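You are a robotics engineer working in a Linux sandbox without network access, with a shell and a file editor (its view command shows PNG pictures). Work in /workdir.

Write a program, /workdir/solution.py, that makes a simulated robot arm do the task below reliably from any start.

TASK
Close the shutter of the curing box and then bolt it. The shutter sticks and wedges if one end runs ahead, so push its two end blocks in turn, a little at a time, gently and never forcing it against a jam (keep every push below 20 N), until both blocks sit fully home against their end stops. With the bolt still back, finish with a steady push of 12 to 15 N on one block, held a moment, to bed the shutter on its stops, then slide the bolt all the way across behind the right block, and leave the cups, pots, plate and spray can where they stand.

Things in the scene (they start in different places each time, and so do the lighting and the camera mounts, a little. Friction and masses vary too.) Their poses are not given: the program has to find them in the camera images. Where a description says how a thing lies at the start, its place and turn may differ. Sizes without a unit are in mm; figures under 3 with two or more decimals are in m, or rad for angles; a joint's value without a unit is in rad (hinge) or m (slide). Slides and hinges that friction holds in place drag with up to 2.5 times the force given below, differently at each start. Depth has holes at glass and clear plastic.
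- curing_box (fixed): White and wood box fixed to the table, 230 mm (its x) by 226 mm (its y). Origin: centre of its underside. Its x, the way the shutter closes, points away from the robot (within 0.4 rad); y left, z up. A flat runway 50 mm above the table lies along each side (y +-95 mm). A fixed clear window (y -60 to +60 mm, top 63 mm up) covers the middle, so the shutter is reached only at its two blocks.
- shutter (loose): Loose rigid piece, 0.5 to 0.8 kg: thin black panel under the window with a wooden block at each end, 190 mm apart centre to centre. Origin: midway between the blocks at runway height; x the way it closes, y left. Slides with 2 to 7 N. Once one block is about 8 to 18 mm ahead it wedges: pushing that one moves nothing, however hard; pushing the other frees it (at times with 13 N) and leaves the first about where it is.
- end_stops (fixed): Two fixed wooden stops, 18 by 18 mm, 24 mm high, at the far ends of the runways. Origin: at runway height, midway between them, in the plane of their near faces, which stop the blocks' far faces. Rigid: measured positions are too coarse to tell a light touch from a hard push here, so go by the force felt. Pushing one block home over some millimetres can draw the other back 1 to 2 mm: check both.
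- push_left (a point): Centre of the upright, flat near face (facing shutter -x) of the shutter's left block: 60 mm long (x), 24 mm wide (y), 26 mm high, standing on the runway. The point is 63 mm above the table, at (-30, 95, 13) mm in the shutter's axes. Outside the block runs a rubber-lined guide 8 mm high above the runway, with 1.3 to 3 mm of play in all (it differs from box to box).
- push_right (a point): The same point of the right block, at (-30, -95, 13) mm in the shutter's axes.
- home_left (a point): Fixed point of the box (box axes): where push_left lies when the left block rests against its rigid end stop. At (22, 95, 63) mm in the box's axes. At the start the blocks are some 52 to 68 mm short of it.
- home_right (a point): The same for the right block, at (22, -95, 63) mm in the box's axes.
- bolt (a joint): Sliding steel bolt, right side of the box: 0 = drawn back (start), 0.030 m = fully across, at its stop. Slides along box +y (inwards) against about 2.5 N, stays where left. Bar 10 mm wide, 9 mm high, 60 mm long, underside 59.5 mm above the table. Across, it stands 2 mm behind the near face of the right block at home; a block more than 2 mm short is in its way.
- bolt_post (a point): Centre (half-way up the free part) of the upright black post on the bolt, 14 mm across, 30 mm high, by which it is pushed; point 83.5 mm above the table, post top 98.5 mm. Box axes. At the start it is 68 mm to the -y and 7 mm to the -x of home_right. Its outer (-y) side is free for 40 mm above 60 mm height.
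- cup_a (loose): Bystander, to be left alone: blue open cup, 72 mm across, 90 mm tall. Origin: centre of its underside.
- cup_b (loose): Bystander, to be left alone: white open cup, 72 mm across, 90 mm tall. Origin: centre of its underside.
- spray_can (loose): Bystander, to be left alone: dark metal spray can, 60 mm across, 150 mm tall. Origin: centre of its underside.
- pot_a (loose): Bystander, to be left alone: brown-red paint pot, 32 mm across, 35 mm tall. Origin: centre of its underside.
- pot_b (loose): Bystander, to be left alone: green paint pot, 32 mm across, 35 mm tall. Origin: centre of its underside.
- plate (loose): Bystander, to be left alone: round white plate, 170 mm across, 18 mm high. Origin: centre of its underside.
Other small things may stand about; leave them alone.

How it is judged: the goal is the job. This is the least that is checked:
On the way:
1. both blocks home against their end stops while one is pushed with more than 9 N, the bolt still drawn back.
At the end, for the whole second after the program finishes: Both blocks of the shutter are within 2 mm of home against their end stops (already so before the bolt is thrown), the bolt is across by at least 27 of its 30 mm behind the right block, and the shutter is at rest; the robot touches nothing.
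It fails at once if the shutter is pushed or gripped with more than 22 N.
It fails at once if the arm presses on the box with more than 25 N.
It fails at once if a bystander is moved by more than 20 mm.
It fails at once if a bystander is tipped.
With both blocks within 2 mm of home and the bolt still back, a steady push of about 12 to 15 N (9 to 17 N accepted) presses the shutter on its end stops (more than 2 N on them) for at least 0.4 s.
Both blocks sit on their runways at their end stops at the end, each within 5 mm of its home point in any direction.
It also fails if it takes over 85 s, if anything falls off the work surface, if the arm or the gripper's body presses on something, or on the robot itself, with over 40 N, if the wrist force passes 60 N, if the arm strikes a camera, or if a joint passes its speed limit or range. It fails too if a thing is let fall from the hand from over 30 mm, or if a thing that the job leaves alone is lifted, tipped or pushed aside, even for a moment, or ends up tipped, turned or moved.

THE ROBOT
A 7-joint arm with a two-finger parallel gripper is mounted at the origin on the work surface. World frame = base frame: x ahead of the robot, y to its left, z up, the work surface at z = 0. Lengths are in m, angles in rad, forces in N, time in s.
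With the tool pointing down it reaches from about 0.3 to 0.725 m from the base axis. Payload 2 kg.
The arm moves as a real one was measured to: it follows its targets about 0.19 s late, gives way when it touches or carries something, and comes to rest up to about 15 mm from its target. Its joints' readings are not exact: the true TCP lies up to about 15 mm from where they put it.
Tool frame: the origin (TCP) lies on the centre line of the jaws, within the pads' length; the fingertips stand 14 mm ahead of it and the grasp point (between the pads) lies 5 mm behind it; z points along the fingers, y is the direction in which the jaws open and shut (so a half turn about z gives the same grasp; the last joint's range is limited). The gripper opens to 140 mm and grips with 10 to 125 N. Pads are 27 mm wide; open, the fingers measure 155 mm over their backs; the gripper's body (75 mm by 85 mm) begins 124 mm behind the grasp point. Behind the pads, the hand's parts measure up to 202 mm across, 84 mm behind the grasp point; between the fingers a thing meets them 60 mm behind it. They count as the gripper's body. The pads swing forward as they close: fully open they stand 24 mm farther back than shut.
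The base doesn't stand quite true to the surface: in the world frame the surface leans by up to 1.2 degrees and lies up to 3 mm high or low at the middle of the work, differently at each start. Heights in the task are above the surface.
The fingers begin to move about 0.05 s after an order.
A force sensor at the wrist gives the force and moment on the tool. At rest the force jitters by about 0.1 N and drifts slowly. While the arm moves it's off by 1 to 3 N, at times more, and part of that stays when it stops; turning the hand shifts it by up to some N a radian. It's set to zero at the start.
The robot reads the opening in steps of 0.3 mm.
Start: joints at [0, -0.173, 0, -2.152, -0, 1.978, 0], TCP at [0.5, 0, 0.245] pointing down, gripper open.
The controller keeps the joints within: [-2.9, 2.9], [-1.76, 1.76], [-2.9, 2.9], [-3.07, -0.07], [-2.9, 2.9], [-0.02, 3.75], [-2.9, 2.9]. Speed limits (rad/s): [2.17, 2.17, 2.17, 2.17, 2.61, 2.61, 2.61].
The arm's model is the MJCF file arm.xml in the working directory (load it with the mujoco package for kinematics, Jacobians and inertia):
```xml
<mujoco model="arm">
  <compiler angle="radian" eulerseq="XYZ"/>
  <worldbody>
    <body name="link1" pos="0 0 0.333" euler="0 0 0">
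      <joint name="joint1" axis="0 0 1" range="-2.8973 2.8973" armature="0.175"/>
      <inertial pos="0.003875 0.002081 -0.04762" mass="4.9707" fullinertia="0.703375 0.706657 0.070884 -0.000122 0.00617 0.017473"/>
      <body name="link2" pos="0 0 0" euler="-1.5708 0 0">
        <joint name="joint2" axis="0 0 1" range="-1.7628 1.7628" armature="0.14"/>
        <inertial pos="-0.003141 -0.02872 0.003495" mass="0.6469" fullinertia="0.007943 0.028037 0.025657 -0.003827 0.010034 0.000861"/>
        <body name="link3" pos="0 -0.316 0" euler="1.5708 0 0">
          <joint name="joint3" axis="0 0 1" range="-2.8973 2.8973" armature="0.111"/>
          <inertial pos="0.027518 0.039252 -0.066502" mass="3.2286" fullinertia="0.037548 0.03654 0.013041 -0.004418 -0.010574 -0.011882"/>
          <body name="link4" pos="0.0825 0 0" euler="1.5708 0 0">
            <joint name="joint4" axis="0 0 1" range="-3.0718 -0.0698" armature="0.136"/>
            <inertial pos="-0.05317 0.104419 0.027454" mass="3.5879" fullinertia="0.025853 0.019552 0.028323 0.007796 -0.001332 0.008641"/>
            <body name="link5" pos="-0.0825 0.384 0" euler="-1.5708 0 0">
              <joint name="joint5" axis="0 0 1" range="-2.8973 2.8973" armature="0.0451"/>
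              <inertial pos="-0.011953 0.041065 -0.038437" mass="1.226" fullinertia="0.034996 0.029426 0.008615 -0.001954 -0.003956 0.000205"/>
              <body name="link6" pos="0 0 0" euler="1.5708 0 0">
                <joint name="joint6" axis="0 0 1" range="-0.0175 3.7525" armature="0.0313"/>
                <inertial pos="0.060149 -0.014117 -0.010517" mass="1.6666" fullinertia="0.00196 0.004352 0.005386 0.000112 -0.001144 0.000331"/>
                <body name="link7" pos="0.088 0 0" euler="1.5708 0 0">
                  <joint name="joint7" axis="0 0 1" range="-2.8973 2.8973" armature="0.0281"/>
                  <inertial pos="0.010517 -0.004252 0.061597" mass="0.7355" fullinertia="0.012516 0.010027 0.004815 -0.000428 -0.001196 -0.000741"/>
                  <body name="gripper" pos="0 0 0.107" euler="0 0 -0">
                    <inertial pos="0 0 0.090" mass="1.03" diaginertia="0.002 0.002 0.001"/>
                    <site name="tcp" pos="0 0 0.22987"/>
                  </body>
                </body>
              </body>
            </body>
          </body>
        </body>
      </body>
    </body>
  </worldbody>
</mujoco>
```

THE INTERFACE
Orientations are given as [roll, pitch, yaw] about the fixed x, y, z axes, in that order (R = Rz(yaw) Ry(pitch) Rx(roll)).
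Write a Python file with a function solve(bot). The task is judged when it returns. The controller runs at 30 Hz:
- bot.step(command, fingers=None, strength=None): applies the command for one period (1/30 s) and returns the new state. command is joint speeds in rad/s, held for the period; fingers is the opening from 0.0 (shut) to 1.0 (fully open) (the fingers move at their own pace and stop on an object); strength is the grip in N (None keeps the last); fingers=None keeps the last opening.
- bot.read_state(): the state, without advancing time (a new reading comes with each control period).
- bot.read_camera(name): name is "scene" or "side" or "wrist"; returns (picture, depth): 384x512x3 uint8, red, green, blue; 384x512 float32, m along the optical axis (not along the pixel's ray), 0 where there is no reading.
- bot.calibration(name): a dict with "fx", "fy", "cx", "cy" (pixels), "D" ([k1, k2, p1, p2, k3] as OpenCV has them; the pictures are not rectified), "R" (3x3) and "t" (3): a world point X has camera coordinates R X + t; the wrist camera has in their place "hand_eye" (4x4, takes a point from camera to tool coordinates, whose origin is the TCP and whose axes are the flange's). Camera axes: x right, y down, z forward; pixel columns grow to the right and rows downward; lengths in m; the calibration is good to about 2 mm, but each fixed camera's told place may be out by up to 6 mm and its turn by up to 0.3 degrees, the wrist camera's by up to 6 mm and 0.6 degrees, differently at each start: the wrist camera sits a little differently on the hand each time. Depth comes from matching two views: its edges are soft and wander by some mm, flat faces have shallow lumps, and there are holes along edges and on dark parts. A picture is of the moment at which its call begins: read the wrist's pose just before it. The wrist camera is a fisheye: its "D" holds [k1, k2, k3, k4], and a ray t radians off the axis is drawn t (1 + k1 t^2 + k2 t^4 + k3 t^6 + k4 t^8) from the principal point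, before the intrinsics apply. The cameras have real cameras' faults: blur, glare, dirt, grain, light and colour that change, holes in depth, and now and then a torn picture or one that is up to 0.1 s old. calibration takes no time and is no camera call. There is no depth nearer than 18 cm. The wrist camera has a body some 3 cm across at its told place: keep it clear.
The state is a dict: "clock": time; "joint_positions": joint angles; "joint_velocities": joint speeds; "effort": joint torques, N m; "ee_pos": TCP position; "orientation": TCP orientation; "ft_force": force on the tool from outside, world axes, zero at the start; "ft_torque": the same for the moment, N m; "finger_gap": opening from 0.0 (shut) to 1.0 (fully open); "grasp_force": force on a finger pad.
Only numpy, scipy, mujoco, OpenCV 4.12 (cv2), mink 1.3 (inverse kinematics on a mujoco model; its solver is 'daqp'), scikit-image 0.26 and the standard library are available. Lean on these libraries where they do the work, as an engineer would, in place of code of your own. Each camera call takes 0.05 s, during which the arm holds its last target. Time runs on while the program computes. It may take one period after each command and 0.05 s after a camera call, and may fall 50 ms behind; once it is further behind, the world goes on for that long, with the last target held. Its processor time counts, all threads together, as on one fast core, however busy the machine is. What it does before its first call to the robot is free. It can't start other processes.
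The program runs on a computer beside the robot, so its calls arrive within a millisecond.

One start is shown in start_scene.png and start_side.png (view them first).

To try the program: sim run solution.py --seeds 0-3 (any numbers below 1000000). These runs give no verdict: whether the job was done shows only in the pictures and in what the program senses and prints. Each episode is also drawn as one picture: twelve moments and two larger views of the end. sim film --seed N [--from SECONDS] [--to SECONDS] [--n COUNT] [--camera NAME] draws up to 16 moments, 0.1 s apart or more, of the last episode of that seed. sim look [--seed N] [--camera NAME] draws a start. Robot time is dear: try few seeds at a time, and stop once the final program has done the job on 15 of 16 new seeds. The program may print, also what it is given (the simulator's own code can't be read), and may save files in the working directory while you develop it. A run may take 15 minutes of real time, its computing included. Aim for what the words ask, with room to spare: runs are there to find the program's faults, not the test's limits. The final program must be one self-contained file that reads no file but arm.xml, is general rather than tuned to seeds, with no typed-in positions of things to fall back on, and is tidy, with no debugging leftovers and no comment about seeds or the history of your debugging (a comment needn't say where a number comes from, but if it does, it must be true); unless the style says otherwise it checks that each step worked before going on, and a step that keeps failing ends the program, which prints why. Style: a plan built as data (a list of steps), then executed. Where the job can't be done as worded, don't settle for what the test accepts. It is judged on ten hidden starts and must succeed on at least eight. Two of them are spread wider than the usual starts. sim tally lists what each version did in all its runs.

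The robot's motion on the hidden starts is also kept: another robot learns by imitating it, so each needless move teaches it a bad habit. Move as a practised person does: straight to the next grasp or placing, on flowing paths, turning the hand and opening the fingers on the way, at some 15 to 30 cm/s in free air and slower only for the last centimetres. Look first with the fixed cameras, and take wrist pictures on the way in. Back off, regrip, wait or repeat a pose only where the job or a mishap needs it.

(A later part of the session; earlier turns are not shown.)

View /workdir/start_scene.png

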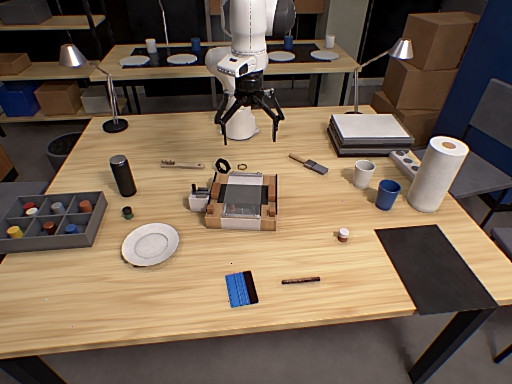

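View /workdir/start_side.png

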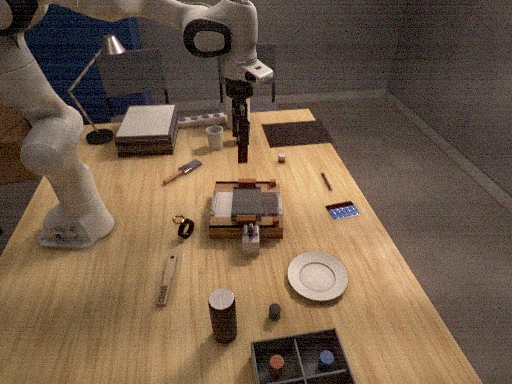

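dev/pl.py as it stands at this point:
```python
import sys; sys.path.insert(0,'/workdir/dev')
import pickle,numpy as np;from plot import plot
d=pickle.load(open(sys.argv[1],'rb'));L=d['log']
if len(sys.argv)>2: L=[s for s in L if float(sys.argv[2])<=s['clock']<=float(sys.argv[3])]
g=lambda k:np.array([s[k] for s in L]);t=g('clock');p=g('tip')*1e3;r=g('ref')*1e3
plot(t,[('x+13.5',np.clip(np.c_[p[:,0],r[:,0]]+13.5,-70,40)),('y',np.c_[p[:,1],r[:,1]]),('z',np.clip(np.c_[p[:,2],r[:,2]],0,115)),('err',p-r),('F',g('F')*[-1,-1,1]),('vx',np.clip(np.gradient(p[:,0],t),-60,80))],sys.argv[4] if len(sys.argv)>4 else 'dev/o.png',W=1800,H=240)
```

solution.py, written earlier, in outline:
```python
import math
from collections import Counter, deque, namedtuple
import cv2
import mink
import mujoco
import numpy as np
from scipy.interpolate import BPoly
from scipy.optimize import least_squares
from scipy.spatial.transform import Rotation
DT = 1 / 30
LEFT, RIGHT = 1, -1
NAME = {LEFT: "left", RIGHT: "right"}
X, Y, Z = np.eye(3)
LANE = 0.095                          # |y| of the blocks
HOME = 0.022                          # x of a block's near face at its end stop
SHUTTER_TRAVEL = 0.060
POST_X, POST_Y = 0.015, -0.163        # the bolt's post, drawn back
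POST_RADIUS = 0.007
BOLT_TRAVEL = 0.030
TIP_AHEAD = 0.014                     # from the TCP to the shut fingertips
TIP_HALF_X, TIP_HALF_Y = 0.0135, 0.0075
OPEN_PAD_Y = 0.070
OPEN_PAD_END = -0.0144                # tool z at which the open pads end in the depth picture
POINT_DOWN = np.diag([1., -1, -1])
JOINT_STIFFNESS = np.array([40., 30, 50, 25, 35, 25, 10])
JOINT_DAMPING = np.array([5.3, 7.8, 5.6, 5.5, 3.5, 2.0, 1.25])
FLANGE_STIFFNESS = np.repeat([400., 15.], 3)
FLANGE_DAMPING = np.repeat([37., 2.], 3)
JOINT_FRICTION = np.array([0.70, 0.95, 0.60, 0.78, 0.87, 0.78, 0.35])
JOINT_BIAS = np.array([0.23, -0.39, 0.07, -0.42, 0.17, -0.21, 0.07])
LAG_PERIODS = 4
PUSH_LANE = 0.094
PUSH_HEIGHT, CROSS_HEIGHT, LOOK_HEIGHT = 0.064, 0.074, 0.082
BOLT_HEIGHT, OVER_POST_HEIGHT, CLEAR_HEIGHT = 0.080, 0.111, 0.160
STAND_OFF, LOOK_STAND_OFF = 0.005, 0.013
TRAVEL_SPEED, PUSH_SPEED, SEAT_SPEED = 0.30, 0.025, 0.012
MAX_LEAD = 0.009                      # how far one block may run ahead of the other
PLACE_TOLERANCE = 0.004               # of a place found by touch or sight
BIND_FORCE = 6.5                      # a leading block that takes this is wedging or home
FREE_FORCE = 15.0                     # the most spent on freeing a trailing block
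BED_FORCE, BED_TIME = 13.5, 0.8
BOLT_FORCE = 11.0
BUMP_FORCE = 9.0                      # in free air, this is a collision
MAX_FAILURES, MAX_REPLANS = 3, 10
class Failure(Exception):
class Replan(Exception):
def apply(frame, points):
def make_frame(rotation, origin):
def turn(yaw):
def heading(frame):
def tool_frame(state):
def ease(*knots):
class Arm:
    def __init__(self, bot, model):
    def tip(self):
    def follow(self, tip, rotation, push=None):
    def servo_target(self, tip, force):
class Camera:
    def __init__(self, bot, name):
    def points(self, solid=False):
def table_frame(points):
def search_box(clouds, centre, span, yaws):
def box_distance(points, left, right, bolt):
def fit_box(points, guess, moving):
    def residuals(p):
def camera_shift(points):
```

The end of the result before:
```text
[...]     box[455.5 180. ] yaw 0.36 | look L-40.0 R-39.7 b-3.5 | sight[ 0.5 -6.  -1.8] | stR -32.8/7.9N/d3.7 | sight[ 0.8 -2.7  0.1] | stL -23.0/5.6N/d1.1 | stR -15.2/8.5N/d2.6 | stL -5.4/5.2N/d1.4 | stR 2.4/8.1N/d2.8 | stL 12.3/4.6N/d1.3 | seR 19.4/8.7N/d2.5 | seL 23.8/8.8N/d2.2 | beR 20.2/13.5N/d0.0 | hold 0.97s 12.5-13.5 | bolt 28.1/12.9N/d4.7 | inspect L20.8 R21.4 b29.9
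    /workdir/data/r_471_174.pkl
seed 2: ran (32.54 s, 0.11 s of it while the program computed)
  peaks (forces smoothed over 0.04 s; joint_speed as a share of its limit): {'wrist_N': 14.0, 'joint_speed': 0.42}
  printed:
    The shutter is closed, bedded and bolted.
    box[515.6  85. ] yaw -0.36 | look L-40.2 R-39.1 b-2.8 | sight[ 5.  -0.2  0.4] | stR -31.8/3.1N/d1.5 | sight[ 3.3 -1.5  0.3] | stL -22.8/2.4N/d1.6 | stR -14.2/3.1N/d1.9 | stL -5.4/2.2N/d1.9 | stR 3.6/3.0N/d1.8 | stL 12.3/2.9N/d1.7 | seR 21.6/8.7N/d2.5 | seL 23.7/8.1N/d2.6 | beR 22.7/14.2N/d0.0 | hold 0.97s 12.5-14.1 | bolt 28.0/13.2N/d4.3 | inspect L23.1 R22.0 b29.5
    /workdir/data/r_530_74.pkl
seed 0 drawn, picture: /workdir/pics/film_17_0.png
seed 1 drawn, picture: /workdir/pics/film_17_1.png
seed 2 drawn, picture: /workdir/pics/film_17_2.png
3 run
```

```bash
cd /workdir; python dev/pl.py data/r_471_174.pkl 0 40 dev/o.png;python dev/pl.py data/r_519_-117.pkl 19 36 dev/o2.png; sim film --seed 1 --from 28 --to 34 --n 12 --camera wrist
```

View /workdir/dev/o.png

View /workdir/dev/o2.png

View /workdir/pics/film_17_0.png

```text
picture: /workdir/pics/part_0_1.png
```

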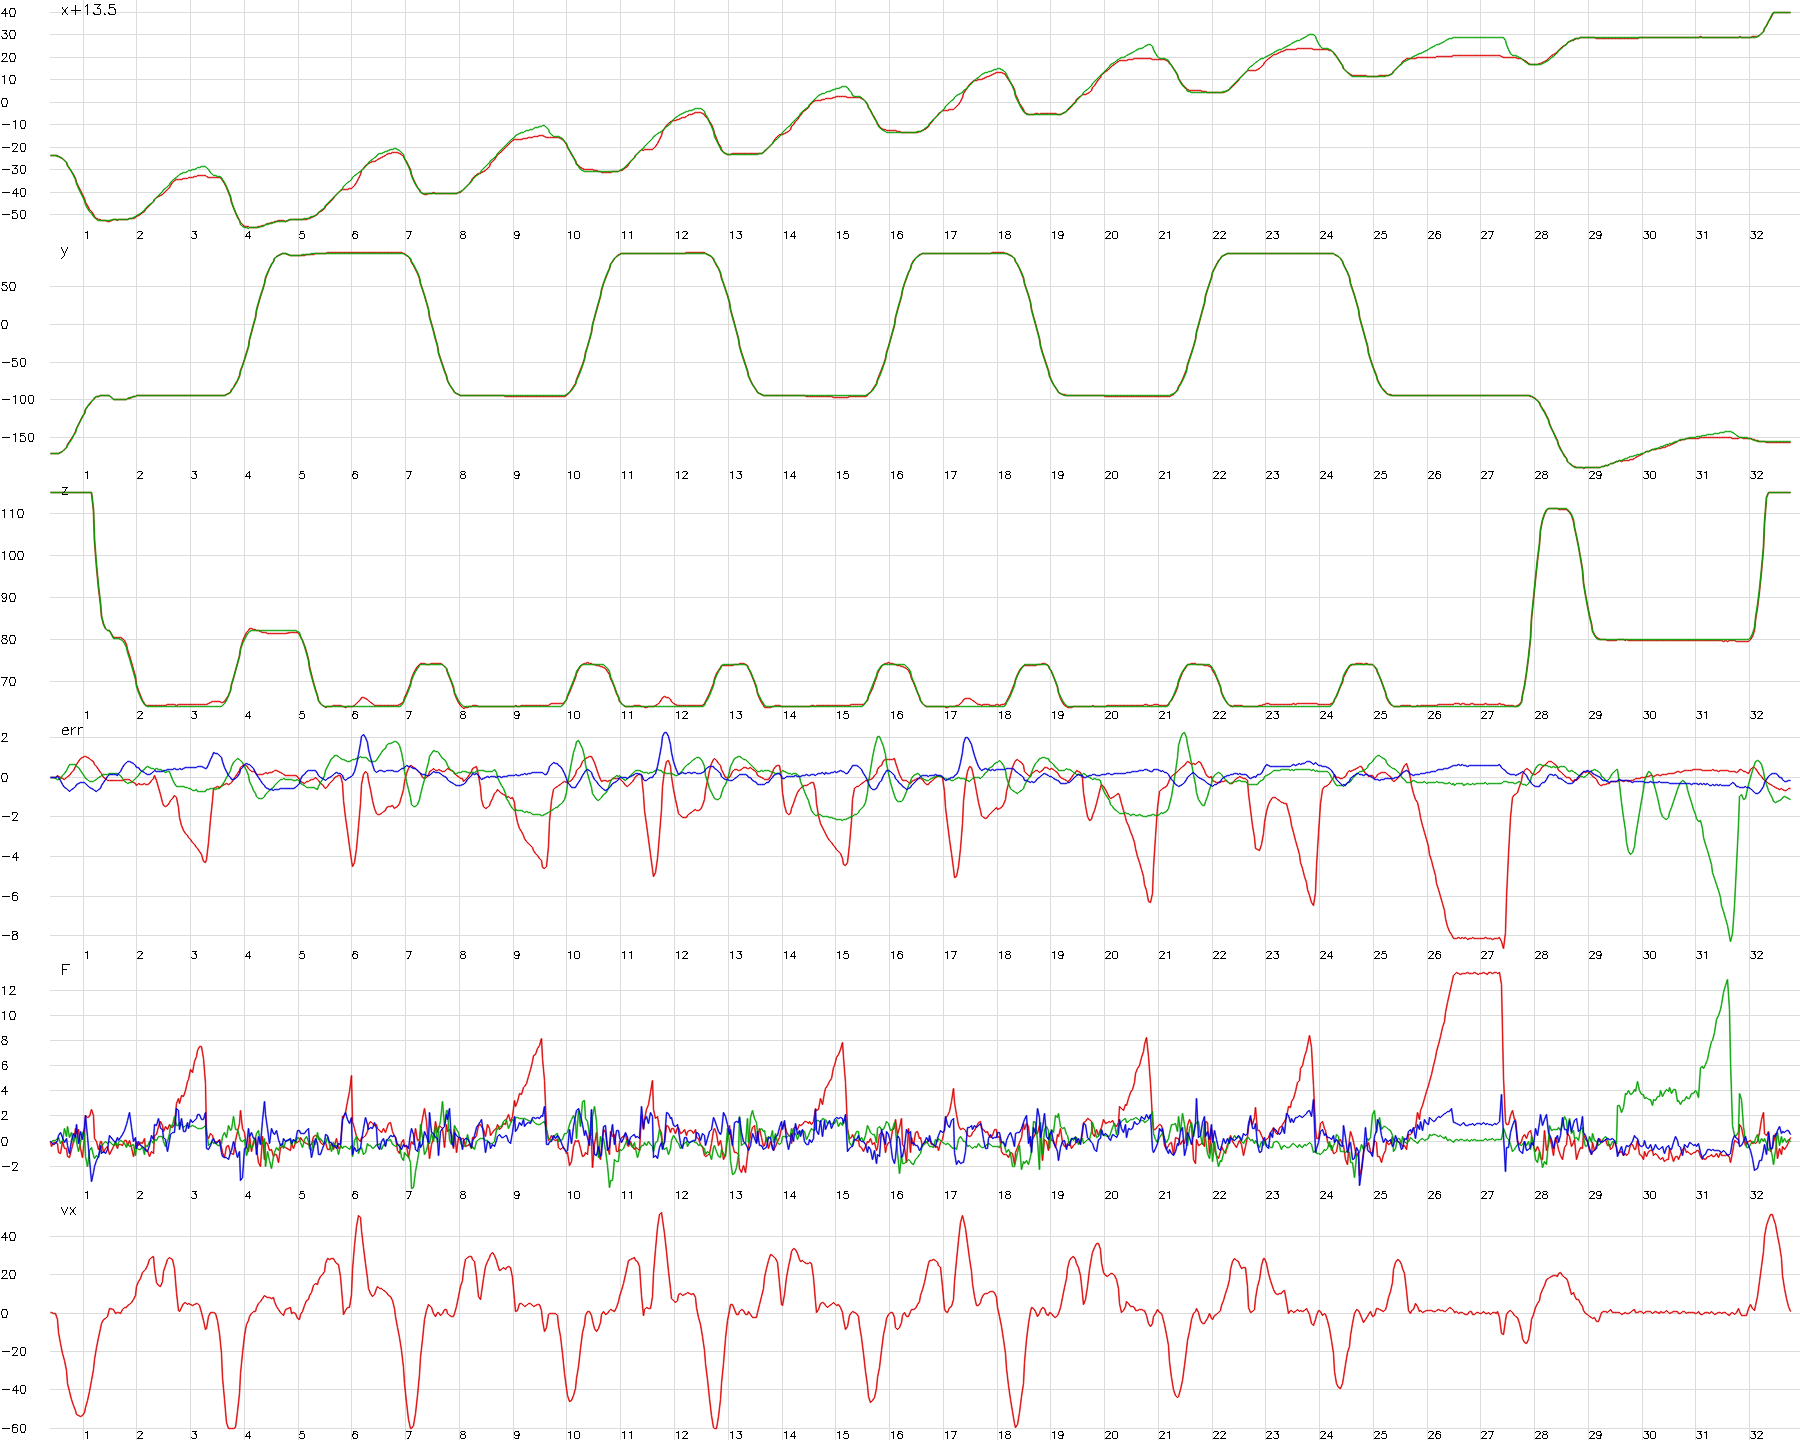

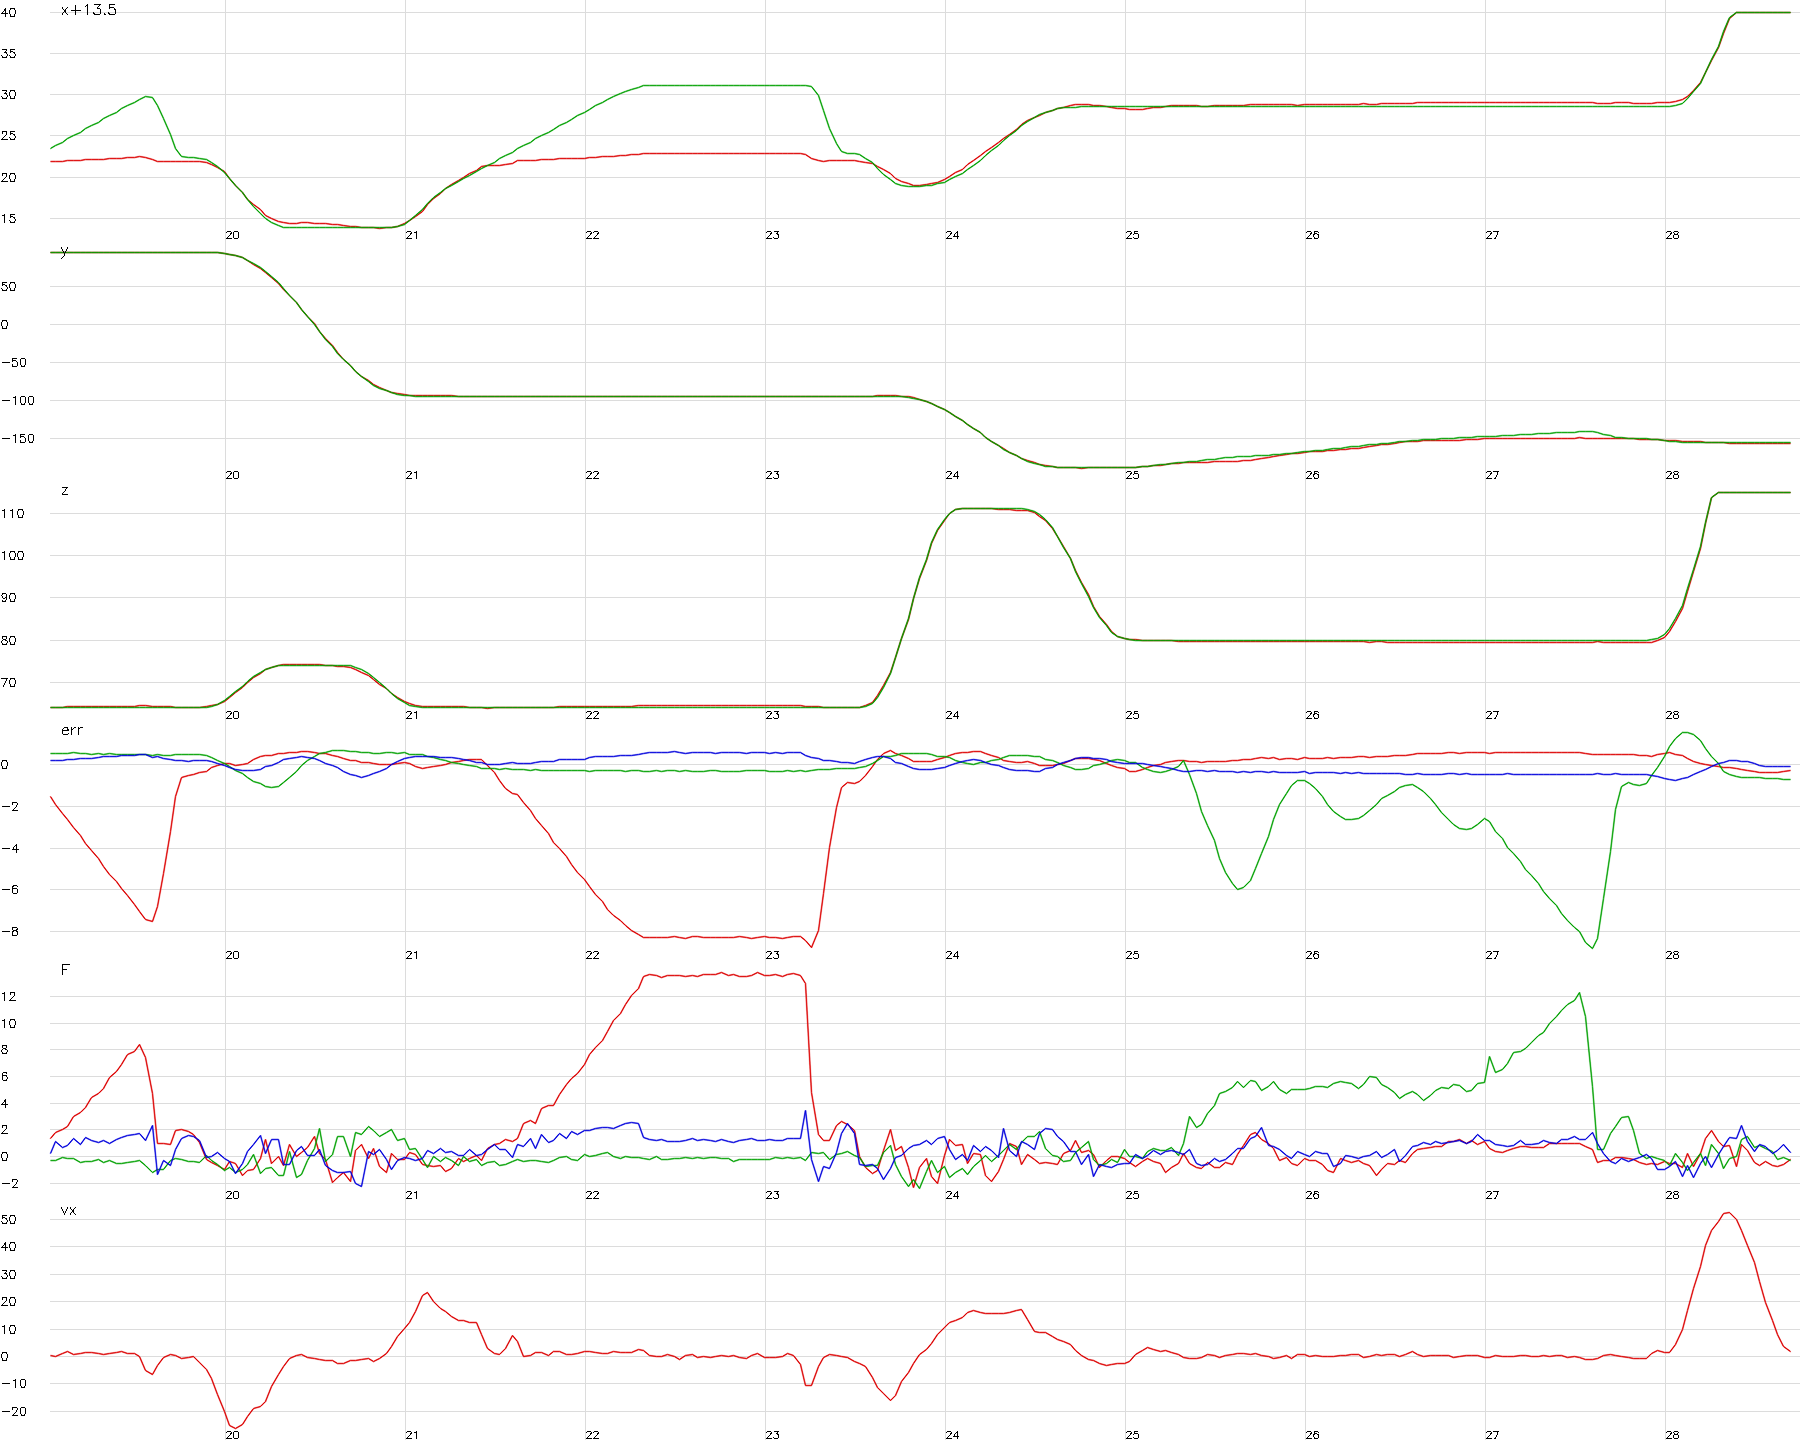

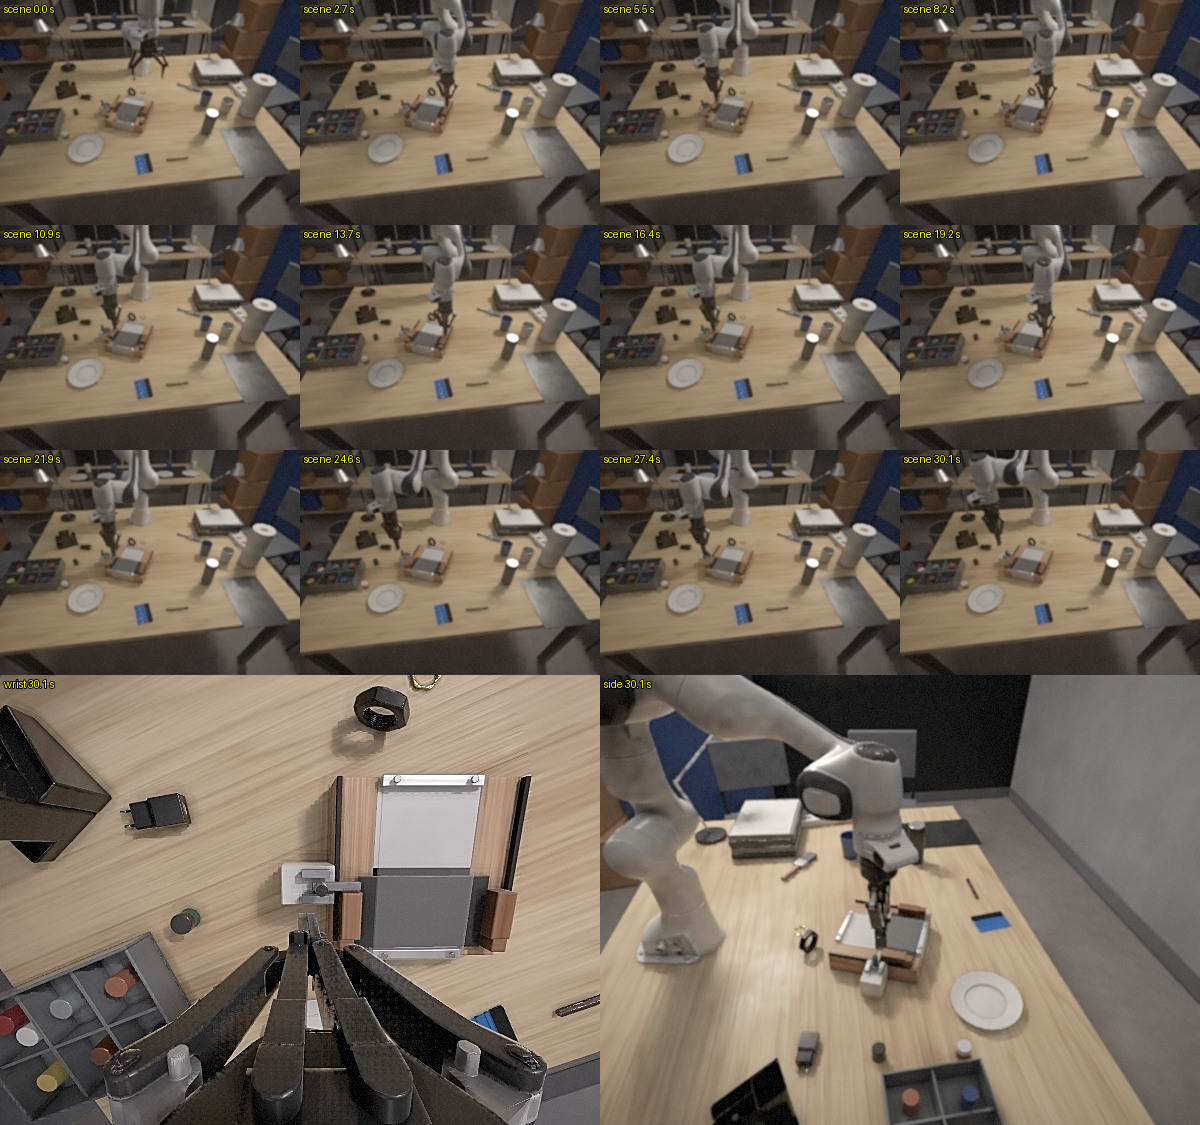

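```bash
cd /workdir; cat > dev/a7.py <<'E'
import sys; sys.path[:0]=['/workdir/dev','/workdir']
from solution import *; import pickle,glob,time
np.set_printoptions(suppress=True,precision=1,linewidth=170)
class B:
    def __init__(s,cal): s.cal=cal
    def calibration(s,n): return s.cal[n]
    def read_camera(s,n): return s.img
out=[]
for f,y0 in [('data/e3_468_181.pkl',.36),('data/r_471_174.pkl',.36),('data/e3_527_78.pkl',-.33),('data/r_530_74.pkl',-.33),('data/r_519_-117.pkl',-.39)]:
    d=pickle.load(open(f,'rb'));b=B(d['cal']);c=Camera(b,'wrist');W=[s for s in d['shots'] if s[0]=='wrist'];P=[]
    for n,st,img in W[:2]: b.img=img;P.append(c.points())
    sh=camera_shift(np.vstack(P));c.mount[:3,3]-=sh;print(f,sh*1e3)
    for n,st,img in W[2:5]:
        b.img=img;cloud=apply(tool_frame(st),c.points(True));T=table_frame(cloud);o=np.array(f[:-4].split('_')[1:],float)/1e3
        bx,mv=fit_box(cloud,T@search_box([apply(np.linalg.inv(T),cloud)],o,.03,[y0]),(-.038,-.038,0))
        C=np.linalg.inv(bx)@tool_frame(st)@c.mount;r=c.rays@C[:3,:3].T;Q=(C[:3,3]+r*((.063-C[2,3])/r[...,2:]))*1e3
        hole=cv2.morphologyEx(np.uint8(img[1]==0),cv2.MORPH_OPEN,np.ones((3,3)))>0
        e=np.zeros_like(hole);e[1:]=hole[1:]&~hole[:-1];k=e&(abs(Q[...,0]+115)<8)&(abs(Q[...,1])<35)
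        l=np.zeros_like(hole);l[:,1:]=hole[:,1:]^hole[:,:-1];a=l&(abs(Q[...,1]-61)<6)&(Q[...,0]<-70)&(Q[...,0]>-110);g=l&(abs(Q[...,1]+61)<6)&(Q[...,0]<-70)&(Q[...,0]>-110)
        print('  tip',apply(np.linalg.inv(bx)@tool_frame(st),Z*.014)*1e3,'near %.1f+-%.1f sides %.1f %.1f'%(Q[k][:,0].mean(),Q[k][:,0].std(),np.median(Q[a][:,1]),np.median(Q[g][:,1])),mv*1e3,'v',abs(st['joint_velocities']).max().round(3))
        if '471' in f:
            G=np.mgrid[-135:45:.33,-150:150:.33];G=np.dstack([G[0],G[1],G[0]*0+63])/1e3;Cc=apply(np.linalg.inv(C),G.reshape(-1,3));cal=d['cal']['wrist']
            uv=cv2.fisheye.projectPoints(Cc[None],np.zeros(3),np.zeros(3),np.array([[cal['fx'],0,cal['cx']],[0,cal['fy'],cal['cy']],[0,0,1]]),cal['D'])[0].reshape(G.shape[0],-1,2).astype(np.float32)
            H=(C[2,3]+r[...,2]*img[1])*1e3;dc=cv2.applyColorMap(np.clip((H-30)/60*255,0,255).astype(np.uint8),cv2.COLORMAP_TURBO);dc[img[1]==0]=0
            I=np.hstack([cv2.remap(x,uv,None,0) for x in(img[0][...,::-1].copy(),dc)]);I[int(20/.33),::4]=255;out.append(I)
cv2.imwrite('dev/o.png',np.vstack(out))
E
python dev/a7.py
```

View /workdir/dev/o.png

```text
data/e3_468_181.pkl [ 2.   4.6 -0.3]
  tip [ -31.9 -174.8  224.1] near -115.1+-0.4 sides 59.9 -61.6 [-41.8 -41.3  -3.4] v 0.001
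  tip [-71.6  84.3  80.9] near -115.7+-0.3 sides 59.9 -60.9 [-36.9 -40.8  -1.3] v 0.003
  tip [-58.  -90.4  73.6] near -114.5+-0.4 sides 59.5 -61.6 [-32.5 -38.5   0. ] v 0.002
data/r_471_174.pkl [ 2.   4.4 -0.5]
  tip [ -32.  -175.   224.3] near -114.4+-0.3 sides 59.8 -61.6 [-40.  -39.7  -3.5] v 0.001
  tip [-65.9 -99.8  80.4] near -116.7+-0.2 sides 59.5 -61.7 [-42.9 -38.    0. ] v 0.004
  tip [-65.5  91.1  81.6] near -114.0+-0.4 sides 60.7 -60.1 [-29.4 -30.2  -1.9] v 0.003
data/e3_527_78.pkl [ 3.4 -0.4  1.9]
  tip [  0.5 -76.6 226.1] near -115.8+-0.4 sides 59.6 -61.5 [-40.6 -36.9  -2. ] v 0.0
  tip [-62.8  91.8  83.2] near -115.6+-0.5 sides 59.9 -61.3 [-38.6 -38.6  -1.5] v 0.002
  tip [-62.7 -91.9  73.6] near -116.6+-0.3 sides 58.5 -62.8 [-30.7 -37.2   0. ] v 0.003
data/r_530_74.pkl [ 3.6 -0.5  1.7]
  tip [  0.7 -76.5 226.3] near -115.7+-0.4 sides 59.6 -61.5 [-41.5 -36.3  -2. ] v 0.0
  tip [-60.7 -94.4  82.3] near -114.6+-0.4 sides 59.3 -62.1 [-38.4 -35.4   0. ] v 0.007
  tip [-64.3  92.7  82.5] near -114.0+-0.3 sides 60.3 -60.7 [-35.3 -29.4  -1.5] v 0.006
data/r_519_-117.pkl [ 2.5 -1.  -1.3]
  tip [-58.8  95.9 220.7] near -114.2+-0.4 sides 59.0 -60.8 [-31.8 -30.7  -1.6] v 0.001
  tip [-52.4  93.1  85.4] near -114.3+-0.4 sides 59.6 -60.6 [-26.9 -32.3   0.5] v 0.007
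  tip [-56.6 -89.8  81.9] near -115.0+-0.4 sides 58.7 -61.7 [-23.5 -28.7   0. ] v 0.003
```

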